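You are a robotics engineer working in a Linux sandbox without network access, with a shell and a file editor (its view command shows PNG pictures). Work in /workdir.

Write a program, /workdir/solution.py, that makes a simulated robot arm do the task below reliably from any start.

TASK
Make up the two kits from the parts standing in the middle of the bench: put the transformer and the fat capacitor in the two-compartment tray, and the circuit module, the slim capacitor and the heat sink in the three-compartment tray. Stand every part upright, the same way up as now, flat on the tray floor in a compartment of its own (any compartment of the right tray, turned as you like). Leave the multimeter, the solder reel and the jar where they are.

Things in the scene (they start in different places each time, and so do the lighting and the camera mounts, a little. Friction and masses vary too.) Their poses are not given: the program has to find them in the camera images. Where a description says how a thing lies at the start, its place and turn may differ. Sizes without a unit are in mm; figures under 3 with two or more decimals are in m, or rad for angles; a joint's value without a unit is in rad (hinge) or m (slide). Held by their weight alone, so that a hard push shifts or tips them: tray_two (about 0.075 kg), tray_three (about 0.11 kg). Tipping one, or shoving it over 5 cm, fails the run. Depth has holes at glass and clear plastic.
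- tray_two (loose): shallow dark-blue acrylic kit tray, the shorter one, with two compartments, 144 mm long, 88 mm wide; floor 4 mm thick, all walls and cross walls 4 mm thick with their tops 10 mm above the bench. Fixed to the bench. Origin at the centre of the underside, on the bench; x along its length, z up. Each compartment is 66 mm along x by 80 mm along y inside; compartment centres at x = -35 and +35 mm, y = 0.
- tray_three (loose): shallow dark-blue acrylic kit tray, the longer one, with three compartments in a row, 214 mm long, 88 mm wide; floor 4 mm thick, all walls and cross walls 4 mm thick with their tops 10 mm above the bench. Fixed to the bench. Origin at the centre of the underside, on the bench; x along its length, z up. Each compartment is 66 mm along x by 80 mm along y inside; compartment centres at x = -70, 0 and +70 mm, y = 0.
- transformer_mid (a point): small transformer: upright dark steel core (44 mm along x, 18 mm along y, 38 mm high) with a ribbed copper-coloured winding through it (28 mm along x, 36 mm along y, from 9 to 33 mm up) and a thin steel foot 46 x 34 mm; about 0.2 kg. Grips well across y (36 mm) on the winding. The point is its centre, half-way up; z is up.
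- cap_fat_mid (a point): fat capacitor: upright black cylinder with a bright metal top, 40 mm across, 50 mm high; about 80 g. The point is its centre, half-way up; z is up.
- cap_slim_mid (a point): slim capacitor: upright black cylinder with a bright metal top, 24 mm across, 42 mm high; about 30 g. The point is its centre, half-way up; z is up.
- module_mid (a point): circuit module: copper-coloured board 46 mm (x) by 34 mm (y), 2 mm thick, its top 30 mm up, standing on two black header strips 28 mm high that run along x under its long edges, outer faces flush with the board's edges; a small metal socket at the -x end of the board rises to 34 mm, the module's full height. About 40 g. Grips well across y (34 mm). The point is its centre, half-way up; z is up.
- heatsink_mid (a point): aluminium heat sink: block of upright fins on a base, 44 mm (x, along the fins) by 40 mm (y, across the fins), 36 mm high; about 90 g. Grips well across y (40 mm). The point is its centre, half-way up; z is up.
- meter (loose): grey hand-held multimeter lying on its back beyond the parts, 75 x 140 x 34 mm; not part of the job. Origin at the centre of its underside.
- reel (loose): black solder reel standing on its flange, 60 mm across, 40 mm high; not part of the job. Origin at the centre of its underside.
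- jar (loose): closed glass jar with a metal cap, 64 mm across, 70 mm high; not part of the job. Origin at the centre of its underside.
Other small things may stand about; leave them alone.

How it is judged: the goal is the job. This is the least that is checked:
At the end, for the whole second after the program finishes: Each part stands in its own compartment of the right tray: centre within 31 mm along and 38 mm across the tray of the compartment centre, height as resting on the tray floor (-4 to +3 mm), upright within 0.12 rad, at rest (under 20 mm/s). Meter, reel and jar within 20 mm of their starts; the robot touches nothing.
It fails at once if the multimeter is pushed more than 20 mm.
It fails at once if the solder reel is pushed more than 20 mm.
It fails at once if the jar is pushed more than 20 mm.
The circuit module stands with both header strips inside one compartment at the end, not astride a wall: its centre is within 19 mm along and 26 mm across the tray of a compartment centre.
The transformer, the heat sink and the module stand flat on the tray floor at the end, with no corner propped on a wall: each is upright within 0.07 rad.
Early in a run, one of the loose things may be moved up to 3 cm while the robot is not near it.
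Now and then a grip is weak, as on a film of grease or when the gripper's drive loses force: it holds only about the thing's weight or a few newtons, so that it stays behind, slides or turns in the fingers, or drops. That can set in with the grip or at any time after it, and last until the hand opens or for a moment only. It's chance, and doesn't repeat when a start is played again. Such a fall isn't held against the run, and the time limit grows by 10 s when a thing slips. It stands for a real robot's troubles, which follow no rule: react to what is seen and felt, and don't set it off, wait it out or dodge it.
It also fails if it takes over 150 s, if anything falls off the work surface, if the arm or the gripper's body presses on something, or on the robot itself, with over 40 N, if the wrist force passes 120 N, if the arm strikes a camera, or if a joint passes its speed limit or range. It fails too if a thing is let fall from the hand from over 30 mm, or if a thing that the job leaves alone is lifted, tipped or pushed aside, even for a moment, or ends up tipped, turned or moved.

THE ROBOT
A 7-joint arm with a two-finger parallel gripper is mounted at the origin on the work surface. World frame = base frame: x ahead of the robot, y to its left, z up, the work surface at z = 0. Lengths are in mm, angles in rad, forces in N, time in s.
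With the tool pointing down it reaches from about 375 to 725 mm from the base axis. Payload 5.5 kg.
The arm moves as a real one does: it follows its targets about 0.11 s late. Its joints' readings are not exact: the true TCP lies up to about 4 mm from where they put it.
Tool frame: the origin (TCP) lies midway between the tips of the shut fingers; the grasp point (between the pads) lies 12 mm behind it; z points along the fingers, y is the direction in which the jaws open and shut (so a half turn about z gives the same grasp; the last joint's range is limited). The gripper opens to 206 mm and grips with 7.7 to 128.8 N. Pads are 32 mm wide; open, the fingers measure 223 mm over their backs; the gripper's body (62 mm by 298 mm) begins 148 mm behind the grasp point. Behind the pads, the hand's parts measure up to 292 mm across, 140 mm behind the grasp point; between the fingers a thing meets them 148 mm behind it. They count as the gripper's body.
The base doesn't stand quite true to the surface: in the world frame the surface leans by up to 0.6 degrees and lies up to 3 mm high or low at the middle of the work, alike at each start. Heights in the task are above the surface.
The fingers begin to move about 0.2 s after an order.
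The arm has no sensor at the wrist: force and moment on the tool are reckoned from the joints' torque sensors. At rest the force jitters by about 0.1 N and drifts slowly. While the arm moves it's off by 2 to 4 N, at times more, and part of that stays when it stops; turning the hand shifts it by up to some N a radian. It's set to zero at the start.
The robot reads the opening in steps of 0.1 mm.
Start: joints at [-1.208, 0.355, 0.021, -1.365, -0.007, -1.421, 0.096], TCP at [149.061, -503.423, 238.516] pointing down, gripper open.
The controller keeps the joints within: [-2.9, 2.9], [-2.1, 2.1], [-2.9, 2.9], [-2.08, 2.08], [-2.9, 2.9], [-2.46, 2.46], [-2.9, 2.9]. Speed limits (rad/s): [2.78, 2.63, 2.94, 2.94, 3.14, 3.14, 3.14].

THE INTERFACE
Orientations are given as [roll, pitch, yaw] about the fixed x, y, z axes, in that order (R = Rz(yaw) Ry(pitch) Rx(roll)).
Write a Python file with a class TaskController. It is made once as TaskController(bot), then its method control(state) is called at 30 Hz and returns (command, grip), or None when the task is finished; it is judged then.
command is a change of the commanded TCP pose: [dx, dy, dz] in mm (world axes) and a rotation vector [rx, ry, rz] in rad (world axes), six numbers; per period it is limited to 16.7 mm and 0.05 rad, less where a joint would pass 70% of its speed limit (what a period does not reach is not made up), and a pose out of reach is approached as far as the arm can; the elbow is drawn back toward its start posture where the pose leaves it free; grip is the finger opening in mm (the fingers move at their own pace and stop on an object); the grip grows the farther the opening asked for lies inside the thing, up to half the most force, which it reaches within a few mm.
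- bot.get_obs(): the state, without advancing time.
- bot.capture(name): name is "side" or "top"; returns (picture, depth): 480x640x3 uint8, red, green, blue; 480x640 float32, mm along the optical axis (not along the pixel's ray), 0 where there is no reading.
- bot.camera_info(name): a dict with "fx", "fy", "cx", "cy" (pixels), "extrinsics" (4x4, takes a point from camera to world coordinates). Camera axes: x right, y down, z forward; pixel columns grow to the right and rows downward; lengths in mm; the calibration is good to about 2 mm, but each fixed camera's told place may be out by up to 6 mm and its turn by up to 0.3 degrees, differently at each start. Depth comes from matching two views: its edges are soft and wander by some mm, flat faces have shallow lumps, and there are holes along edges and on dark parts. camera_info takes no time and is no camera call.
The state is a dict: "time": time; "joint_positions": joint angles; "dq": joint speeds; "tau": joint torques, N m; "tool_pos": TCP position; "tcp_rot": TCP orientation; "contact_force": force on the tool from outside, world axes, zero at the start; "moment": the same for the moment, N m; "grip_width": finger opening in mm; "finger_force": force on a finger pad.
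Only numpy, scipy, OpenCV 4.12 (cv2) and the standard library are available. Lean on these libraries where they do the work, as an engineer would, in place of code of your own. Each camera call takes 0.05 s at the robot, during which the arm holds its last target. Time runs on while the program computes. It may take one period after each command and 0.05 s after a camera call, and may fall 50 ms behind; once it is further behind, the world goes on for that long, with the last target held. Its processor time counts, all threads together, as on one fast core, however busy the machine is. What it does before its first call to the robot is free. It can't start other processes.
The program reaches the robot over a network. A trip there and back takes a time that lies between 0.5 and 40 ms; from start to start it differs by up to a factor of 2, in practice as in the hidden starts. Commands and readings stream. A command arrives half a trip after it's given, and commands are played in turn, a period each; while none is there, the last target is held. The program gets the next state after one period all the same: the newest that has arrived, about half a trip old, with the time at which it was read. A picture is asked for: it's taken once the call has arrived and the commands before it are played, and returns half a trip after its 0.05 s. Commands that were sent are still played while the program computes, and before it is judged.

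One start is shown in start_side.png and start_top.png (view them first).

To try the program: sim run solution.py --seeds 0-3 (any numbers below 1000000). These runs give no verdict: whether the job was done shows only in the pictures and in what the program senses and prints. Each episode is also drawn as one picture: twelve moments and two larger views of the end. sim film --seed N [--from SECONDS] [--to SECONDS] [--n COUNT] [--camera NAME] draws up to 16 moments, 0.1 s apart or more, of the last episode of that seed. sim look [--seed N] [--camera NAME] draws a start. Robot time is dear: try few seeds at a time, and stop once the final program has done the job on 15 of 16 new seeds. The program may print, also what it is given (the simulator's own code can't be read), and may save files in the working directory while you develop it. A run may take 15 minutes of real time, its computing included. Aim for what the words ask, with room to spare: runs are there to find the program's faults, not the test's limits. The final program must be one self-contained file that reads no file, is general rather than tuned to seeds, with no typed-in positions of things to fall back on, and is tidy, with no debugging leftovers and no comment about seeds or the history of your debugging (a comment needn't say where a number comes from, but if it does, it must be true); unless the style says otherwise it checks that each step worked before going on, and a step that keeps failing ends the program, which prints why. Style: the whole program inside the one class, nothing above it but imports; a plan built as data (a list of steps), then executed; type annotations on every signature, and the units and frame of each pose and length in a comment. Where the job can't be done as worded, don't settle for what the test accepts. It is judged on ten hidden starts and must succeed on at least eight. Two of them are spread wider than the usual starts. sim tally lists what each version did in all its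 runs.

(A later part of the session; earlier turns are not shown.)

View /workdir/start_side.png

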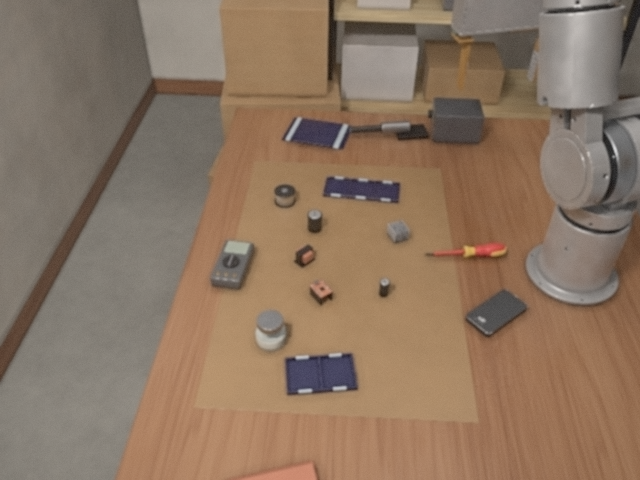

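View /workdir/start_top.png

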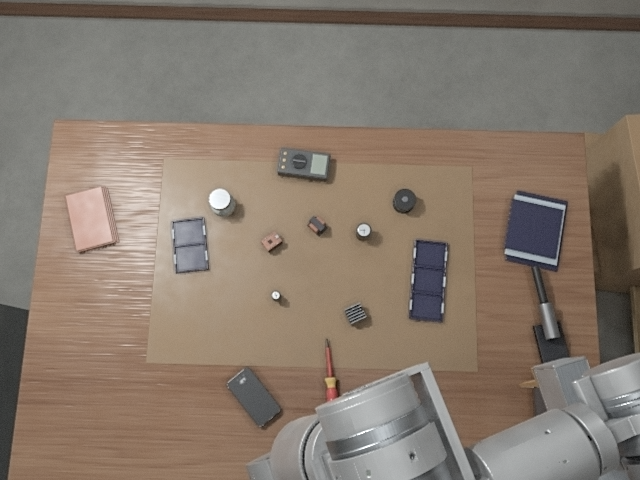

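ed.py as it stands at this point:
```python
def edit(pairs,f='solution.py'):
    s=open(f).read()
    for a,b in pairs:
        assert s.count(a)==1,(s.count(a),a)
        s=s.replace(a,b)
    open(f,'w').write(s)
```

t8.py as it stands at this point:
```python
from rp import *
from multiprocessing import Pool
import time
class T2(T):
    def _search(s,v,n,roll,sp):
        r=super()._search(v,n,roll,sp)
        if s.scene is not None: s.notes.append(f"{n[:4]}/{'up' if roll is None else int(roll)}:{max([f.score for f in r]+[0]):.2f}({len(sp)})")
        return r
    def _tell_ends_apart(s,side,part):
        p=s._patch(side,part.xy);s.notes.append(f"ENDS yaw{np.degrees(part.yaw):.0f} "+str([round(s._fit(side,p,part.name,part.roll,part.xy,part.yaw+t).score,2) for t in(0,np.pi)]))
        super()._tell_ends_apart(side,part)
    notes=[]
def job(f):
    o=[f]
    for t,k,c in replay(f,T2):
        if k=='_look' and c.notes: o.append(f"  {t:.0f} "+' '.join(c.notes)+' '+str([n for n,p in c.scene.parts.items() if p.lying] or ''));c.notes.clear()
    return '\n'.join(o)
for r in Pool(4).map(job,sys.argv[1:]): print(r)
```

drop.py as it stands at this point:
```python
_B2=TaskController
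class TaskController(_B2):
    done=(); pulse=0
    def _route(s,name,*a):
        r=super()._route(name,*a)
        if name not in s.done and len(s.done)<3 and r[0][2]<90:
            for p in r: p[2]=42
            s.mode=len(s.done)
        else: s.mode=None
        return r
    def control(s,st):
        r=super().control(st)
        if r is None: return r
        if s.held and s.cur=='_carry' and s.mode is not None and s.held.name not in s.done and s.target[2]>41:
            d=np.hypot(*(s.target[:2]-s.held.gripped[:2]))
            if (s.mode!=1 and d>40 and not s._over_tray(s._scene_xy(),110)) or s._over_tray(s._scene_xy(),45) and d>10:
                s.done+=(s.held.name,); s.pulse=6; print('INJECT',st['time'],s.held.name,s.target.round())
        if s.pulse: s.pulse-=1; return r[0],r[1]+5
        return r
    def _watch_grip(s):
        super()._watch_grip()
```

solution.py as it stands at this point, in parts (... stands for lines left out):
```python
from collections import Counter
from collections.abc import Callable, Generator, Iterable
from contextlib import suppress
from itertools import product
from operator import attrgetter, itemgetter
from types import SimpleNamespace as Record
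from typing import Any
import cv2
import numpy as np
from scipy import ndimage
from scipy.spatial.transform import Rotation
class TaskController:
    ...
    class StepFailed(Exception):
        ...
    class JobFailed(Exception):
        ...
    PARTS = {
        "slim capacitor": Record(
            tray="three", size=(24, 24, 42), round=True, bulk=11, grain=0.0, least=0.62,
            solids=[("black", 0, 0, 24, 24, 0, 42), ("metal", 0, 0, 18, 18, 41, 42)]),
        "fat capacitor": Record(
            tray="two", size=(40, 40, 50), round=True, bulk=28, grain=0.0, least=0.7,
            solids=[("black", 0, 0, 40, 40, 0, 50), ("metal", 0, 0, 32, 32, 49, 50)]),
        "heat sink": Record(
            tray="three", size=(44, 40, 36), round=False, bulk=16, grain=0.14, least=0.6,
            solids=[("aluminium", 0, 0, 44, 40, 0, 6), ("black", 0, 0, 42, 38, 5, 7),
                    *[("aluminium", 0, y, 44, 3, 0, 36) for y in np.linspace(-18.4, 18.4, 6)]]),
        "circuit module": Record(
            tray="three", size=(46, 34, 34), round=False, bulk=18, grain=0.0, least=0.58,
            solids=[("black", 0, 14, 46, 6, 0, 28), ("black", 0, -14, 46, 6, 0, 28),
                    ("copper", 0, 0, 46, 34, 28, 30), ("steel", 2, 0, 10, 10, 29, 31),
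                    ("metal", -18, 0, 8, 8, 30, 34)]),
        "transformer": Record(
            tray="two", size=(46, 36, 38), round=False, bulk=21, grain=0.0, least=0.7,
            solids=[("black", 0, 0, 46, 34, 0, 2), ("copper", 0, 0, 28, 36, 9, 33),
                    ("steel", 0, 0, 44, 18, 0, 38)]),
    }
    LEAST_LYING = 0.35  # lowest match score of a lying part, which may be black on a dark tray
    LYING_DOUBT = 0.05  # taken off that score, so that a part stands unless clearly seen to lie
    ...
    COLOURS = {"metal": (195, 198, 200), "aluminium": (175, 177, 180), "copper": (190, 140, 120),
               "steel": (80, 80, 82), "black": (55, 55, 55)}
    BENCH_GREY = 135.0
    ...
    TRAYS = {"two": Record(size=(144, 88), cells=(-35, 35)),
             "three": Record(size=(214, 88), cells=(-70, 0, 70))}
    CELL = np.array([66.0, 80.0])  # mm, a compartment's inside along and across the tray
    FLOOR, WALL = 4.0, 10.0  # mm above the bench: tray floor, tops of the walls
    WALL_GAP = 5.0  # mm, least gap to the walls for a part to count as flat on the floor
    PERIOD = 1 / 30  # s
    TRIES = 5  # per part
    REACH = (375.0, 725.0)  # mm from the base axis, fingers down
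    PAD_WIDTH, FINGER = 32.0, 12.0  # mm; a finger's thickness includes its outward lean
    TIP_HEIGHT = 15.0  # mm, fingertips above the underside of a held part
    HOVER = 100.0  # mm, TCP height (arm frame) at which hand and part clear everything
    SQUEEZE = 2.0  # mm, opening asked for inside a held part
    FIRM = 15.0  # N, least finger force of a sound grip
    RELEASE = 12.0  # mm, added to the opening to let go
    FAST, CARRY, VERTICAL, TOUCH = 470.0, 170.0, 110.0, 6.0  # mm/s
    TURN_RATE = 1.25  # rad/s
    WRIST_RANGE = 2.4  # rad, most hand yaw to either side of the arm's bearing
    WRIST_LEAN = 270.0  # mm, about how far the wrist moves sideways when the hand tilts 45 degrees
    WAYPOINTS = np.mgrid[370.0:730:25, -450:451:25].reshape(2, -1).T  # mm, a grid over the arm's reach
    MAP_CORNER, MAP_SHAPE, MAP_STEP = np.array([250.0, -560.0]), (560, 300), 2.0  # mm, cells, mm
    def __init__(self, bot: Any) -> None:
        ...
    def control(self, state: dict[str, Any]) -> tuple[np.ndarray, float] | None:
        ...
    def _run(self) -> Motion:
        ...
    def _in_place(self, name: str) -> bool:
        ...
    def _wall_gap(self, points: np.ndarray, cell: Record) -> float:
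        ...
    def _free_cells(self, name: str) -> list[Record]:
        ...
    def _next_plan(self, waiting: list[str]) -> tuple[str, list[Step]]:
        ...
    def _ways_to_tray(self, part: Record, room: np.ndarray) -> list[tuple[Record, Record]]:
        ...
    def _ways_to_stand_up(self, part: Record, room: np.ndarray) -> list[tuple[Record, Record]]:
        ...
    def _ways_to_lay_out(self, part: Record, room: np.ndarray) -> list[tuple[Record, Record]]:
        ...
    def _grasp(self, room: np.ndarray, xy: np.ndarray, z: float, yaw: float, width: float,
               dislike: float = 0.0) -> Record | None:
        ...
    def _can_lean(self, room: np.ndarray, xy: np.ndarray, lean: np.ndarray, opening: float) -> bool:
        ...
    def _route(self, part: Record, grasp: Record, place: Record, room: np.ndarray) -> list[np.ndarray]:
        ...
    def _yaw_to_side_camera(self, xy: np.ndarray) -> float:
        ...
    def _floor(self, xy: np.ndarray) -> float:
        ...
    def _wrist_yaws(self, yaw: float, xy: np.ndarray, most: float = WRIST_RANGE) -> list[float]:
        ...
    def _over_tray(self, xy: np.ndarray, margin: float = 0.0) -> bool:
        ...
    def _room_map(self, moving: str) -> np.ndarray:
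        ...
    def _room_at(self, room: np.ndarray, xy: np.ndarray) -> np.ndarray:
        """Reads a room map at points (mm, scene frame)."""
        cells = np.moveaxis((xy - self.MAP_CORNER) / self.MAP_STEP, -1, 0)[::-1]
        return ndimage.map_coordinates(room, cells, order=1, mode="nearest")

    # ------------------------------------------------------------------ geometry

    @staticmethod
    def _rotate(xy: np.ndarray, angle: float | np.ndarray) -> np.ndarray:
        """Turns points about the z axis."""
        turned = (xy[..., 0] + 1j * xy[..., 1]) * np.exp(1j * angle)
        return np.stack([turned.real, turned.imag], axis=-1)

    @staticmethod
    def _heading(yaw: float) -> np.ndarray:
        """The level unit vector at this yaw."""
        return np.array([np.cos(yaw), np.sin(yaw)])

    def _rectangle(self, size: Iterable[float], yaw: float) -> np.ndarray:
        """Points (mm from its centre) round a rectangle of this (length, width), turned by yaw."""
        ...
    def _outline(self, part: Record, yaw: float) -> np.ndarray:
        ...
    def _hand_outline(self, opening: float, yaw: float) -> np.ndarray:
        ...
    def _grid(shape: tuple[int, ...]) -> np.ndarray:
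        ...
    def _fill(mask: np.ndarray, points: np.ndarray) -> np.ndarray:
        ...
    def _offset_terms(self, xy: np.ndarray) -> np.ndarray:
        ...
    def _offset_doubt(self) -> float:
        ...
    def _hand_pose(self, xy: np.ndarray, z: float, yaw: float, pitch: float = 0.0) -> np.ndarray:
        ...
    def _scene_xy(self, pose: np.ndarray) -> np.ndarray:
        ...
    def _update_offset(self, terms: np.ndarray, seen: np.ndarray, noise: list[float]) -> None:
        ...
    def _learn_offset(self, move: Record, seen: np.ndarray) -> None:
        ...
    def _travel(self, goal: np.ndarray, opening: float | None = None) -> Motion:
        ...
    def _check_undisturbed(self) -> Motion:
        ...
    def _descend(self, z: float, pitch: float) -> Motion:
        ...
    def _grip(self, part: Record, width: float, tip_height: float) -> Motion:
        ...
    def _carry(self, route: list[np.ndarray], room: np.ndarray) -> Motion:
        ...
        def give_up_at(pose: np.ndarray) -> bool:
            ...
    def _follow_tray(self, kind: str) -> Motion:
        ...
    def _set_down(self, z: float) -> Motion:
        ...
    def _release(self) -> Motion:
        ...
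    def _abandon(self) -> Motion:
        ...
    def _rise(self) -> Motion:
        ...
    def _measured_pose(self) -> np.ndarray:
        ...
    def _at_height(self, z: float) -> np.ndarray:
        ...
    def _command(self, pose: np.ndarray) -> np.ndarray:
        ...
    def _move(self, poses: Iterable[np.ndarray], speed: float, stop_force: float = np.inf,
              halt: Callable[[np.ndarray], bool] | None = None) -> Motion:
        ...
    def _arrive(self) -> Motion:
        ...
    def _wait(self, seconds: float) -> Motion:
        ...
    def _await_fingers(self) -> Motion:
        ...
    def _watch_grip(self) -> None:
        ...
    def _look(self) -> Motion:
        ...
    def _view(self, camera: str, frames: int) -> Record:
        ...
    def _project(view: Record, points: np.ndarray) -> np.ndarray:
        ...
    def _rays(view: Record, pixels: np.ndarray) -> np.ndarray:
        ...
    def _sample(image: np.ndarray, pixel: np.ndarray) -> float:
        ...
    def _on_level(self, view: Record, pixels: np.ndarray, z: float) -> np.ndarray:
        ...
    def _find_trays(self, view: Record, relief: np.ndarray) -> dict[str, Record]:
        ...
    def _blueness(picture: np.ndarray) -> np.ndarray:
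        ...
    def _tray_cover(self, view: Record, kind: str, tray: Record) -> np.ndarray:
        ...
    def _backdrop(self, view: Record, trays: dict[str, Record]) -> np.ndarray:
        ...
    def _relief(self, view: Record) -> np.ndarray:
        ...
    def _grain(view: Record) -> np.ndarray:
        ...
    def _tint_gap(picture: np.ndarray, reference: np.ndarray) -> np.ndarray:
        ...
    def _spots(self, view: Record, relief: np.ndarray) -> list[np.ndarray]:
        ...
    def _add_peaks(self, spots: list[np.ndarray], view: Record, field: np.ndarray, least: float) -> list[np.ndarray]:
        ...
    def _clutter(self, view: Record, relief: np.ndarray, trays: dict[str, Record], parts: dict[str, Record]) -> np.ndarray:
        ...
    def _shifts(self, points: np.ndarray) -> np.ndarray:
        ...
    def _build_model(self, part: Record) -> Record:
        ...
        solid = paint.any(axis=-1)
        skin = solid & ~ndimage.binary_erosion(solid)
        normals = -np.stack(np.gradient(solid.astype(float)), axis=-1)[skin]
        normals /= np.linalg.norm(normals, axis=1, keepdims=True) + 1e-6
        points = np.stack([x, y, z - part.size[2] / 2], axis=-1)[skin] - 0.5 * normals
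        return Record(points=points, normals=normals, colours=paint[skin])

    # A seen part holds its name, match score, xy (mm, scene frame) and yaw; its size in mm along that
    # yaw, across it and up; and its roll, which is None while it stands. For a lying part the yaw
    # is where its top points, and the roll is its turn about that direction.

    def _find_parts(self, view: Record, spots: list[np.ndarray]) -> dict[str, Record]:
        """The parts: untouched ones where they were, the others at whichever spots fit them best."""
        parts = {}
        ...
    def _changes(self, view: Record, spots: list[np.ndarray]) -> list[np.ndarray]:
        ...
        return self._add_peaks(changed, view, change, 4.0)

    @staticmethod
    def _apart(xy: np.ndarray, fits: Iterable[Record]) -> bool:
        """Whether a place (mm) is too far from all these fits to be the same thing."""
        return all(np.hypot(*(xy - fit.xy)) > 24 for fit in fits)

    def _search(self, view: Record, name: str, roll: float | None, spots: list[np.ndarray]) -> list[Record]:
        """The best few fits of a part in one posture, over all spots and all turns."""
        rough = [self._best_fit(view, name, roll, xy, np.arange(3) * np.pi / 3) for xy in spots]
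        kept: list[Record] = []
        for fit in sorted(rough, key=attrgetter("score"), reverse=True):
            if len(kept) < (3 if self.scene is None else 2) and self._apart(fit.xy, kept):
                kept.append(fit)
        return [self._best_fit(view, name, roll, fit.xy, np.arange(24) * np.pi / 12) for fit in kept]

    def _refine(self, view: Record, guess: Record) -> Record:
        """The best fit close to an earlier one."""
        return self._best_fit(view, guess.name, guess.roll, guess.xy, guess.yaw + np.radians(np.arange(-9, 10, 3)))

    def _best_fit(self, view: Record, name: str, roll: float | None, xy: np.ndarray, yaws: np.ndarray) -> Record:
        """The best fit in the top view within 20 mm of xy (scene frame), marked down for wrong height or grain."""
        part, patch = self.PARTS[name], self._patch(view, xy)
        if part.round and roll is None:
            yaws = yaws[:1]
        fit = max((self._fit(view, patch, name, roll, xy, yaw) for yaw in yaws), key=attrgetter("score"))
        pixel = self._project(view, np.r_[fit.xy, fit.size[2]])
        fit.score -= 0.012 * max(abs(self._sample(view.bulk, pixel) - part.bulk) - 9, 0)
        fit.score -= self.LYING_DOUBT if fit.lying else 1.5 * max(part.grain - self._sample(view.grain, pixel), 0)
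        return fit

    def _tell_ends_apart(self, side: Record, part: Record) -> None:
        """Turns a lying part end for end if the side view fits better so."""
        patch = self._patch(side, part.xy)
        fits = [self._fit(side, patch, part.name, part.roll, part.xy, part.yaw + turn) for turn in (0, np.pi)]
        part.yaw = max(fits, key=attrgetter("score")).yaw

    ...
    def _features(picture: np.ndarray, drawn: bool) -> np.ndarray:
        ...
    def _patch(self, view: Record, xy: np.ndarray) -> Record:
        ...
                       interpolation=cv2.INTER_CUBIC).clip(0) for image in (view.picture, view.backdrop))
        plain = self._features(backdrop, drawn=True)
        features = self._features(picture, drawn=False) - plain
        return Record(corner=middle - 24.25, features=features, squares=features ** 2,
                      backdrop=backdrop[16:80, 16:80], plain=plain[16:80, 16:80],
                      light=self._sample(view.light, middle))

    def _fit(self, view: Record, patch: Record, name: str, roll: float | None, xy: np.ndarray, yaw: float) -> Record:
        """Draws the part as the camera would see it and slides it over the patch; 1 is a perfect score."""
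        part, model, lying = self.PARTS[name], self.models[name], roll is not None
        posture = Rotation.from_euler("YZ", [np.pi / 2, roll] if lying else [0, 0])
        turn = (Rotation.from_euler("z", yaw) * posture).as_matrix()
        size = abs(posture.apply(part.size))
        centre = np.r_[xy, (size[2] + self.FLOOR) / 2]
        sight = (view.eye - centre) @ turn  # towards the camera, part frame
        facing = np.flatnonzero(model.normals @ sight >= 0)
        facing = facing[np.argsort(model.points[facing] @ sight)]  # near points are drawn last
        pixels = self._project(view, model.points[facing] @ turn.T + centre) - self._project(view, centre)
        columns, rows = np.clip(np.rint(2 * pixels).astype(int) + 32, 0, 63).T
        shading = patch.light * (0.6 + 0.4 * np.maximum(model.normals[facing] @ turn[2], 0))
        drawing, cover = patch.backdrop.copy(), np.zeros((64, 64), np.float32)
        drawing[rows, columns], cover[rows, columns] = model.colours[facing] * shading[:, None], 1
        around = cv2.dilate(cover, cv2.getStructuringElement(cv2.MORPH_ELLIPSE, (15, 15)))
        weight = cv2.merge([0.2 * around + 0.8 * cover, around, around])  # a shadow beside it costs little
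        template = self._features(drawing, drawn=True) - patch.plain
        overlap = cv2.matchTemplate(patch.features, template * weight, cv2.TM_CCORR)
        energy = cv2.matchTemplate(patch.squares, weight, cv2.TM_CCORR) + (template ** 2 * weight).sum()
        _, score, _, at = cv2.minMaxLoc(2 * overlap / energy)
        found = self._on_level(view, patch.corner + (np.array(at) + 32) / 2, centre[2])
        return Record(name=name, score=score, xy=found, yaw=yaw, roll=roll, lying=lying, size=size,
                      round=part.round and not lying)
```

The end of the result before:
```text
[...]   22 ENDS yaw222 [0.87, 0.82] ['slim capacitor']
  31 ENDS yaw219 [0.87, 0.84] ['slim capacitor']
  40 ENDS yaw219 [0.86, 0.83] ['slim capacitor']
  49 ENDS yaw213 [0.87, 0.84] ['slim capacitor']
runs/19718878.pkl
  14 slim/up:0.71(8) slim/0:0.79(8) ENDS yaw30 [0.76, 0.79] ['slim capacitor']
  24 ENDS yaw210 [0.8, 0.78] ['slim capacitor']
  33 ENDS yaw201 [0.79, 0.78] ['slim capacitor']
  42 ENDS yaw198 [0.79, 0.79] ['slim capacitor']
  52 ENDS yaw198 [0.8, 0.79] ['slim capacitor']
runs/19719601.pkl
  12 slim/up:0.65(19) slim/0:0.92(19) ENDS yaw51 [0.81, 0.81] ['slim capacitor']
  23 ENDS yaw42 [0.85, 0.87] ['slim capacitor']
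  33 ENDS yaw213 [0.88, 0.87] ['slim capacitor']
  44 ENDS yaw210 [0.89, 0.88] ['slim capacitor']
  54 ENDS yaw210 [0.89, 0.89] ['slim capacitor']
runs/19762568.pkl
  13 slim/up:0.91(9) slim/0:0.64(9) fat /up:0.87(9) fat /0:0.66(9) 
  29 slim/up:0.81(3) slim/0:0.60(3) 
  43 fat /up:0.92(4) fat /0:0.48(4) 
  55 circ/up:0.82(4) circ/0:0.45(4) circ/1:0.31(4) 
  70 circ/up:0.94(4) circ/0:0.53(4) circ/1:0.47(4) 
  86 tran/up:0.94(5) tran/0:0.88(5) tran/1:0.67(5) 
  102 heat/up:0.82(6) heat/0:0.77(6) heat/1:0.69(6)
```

```bash
cd /workdir; python3 - <<'E'
from ed import edit
def section(start,end,new):
    s=open('solution.py').read();a=s.index(start);b=s.index(end,a) if end else len(s)
    open('solution.py','w').write(s[:a]+new+s[b:])
section("    # A seen part holds","    @staticmethod\n    def _apart",'''    # A seen part holds its name, match score, xy (mm, scene frame) and yaw, its size in mm along that
    # yaw, across it and up, and whether it is lying. A lying part's yaw is where its top points.

    def _find_parts(self, view: Record, spots: list[np.ndarray]) -> dict[str, Record]:
        """The parts: untouched ones where they were, the others at whichever spots fit them best."""
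        parts: dict[str, Record] = {}
        if self.scene is None:
            fits = [fit for name in self.PARTS for fit in self._search(view, name, False, spots)]
        else:
            for name, before in self.scene.parts.items():
                fit = self._refine(view, before)
                if name != self.handled and fit.score >= before.score - 0.06:
                    parts[name] = fit
            fits = self._search_changes(view, spots, parts)
        for fit in sorted(fits, key=attrgetter("score"), reverse=True):
            if fit.name not in parts and self._apart(fit.xy, parts.values()):
                fit = self._refine(view, fit)
                if fit.score >= (self.LEAST_LYING if fit.lying else self.PARTS[fit.name].least):
                    parts[fit.name] = fit
        return parts

    def _search_changes(self, view: Record, spots: list[np.ndarray], found: dict[str, Record]) -> list[Record]:
        """Fits of the parts not yet found: each is where it was, or where the picture has since changed."""
        change = cv2.GaussianBlur(abs(view.picture - self.scene.top.picture).mean(axis=2), (0, 0), 3)
        change -= cv2.medianBlur(change.astype(np.uint8), 41)  # shifting shadows are broad

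        def changed(xy: np.ndarray) -> bool:
            return self._sample(change, self._project(view, np.r_[xy, 25.0])) > 5

        spots = self._add_peaks(list(filter(changed, spots)), view, change, 5.0)
        spots = [xy for xy in spots if self._apart(xy, found.values())]
        fits = []
        for name, before in self.scene.parts.items():
            if name not in found:
                postures = (False, True) if self.PARTS[name].round else (False,)  # only capacitors are slender
                fits += [fit for lying in postures for fit in self._search(view, name, lying, spots + [before.xy])
                         if changed(fit.xy) or np.hypot(*(fit.xy - before.xy)) < 10]
        return fits

''')
edit([
('name: str, roll: float | None, spots','name: str, lying: bool, spots'),
('name, roll, xy, np.arange(3)','name, lying, xy, np.arange(3)'),('name, roll, fit.xy','name, lying, fit.xy'),
('(3 if self.scene is None else 2)','3'),
('guess.roll','guess.lying'),('view: Record, name: str, roll: float | None, xy','view: Record, name: str, lying: bool, xy'),
('part.round and roll is None','part.round and not lying'),('patch, name, roll, xy','patch, name, lying, xy'),
('part.name, part.roll,','part.name, True,'),('patch: Record, name: str, roll: float | None','patch: Record, name: str, lying: bool'),
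('''        part, model, lying = self.PARTS[name], self.models[name], roll is not None
        posture = Rotation.from_euler("YZ", [np.pi / 2, roll] if lying else [0, 0])
        turn = (Rotation.from_euler("z", yaw) * posture).as_matrix()
        size = abs(posture.apply(part.size))
''','''        part, model = self.PARTS[name], self.models[name]
        turn = Rotation.from_euler("ZY", [yaw, np.pi / 2 * lying]).as_matrix()
        size = part.size[::-1] if lying else part.size
'''),
('yaw=yaw, roll=roll, lying=lying, size=size,\n                      round','yaw=yaw, lying=lying, size=size, round'),
('''        fit.score -= self.LYING_DOUBT if fit.lying else 1.5 * max(part.grain - self._sample(view.grain, pixel), 0)''',
'''        fit.score -= 1.5 * max(part.grain - self._sample(view.grain, pixel), 0) + self.LYING_DOUBT * lying'''),
])
E
sed -i "s/'up' if roll is None else int(roll)/'ly' if roll else 'up'/; s/part.roll/True/" t8.py
OMP_NUM_THREADS=1 OPENBLAS_NUM_THREADS=1 python3 t8.py old/*.pkl runs/*.pkl | grep -E "slim|FAIL|pkl" | grep -B1 -E "\[|FAIL"
sed -i 's/s.held.name/s.held.part.name/g; s/def _route(s,name,\*a):/def _route(s,part,*a):\n        name=part.name/; s/super()._route(name,/super()._route(part,/; s/len(s.done)<3/len(s.done)<1/' drop.py
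mv runs/* old/; cat solution.py devtail.py drop.py > dev.py; sim run dev.py --seeds 20,21,25,42 | grep -v drawn
```

```text
runs/19716527.pkl
  12 slim/up:0.67(6) slim/ly:0.89(6) ENDS yaw48 [0.77, 0.84] ['slim capacitor']
  22 ENDS yaw222 [0.87, 0.82] ['slim capacitor']
  31 ENDS yaw219 [0.87, 0.84] ['slim capacitor']
  40 ENDS yaw219 [0.86, 0.83] ['slim capacitor']
  49 ENDS yaw213 [0.87, 0.84] ['slim capacitor']
runs/19718878.pkl
  14 slim/up:0.71(7) slim/ly:0.79(7) ENDS yaw30 [0.76, 0.79] ['slim capacitor']
  24 ENDS yaw210 [0.8, 0.78] ['slim capacitor']
  33 ENDS yaw201 [0.79, 0.78] ['slim capacitor']
  42 ENDS yaw198 [0.79, 0.79] ['slim capacitor']
  52 ENDS yaw198 [0.8, 0.79] ['slim capacitor']
runs/19719601.pkl
  12 slim/up:0.65(17) slim/ly:0.92(17) ENDS yaw51 [0.81, 0.81] ['slim capacitor']
  23 ENDS yaw42 [0.85, 0.87] ['slim capacitor']
  33 ENDS yaw213 [0.88, 0.87] ['slim capacitor']
  44 ENDS yaw210 [0.89, 0.88] ['slim capacitor']
  54 ENDS yaw210 [0.89, 0.89] ['slim capacitor']
seed 20: stopped at 8.05 s: the program stopped with an error, or used up its computing time (8.05 s, 2.45 s of it while the program computed)
  peaks (forces smoothed over 0.04 s; joint_speed as a share of its limit): {'wrist_N': 4.4, 'joint_speed': 0.31}
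  printed:
    Traceback (most recent call last):
      File "/workdir/dev.py", line 996, in control
        if (s.mode!=1 and d>40 and not s._over_tray(s._scene_xy(),110)) or s._over_tray(s._scene_xy(),45) and d>10:
                                                                                        ~~~~~~~~~~~^^
    TypeError: TaskController._scene_xy() missing 1 required positional argument: 'pose'
    2.5 look circ:0.84 fat :0.91 heat:0.94 slim:0.89 tran:0.95 off [-2.4  0.3] 4.8 placed []
seed 21: stopped at 7.44 s: the program stopped with an error, or used up its computing time (7.44 s, 1.66 s of it while the program computed)
  peaks (forces smoothed over 0.04 s; joint_speed as a share of its limit): {'wrist_N': 4.82, 'joint_speed': 0.22}
  printed:
    Traceback (most recent call last):
      File "/workdir/dev.py", line 996, in control
        if (s.mode!=1 and d>40 and not s._over_tray(s._scene_xy(),110)) or s._over_tray(s._scene_xy(),45) and d>10:
                                                                                        ~~~~~~~~~~~^^
    TypeError: TaskController._scene_xy() missing 1 required positional argument: 'pose'
    1.7 look circ:0.81 fat :0.88 heat:0.94 slim:0.87 tran:0.91 off [4.6 1.6] 4.8 placed []
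seed 25: stopped at 9.16 s: the program stopped with an error, or used up its computing time (9.16 s, 1.85 s of it while the program computed)
  peaks (forces smoothed over 0.04 s; joint_speed as a share of its limit): {'wrist_N': 6.68, 'joint_speed': 0.26}
  printed:
    Traceback (most recent call last):
      File "/workdir/dev.py", line 996, in control
        if (s.mode!=1 and d>40 and not s._over_tray(s._scene_xy(),110)) or s._over_tray(s._scene_xy(),45) and d>10:
                                                                                        ~~~~~~~~~~~^^
    TypeError: TaskController._scene_xy() missing 1 required positional argument: 'pose'
    1.8 look circ:0.75 fat :0.92 heat:0.93 slim:0.86 tran:0.88 off [-1.  -0.7] 4.8 placed []
seed 42: stopped at 7.79 s: the program stopped with an error, or used up its computing time (7.79 s, 2.68 s of it while the program computed)
  peaks (forces smoothed over 0.04 s; joint_speed as a share of its limit): {'wrist_N': 4.67, 'joint_speed': 0.21}
  printed:
    Traceback (most recent call last):
      File "/workdir/dev.py", line 996, in control
        if (s.mode!=1 and d>40 and not s._over_tray(s._scene_xy(),110)) or s._over_tray(s._scene_xy(),45) and d>10:
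                                                                                        ~~~~~~~~~~~^^
    TypeError: TaskController._scene_xy() missing 1 required positional argument: 'pose'
    2.6 look circ:0.81 fat :0.88 heat:0.95 slim:0.86 tran:0.90 off [-0.6 -0.7] 4.8 placed []
4 run
```

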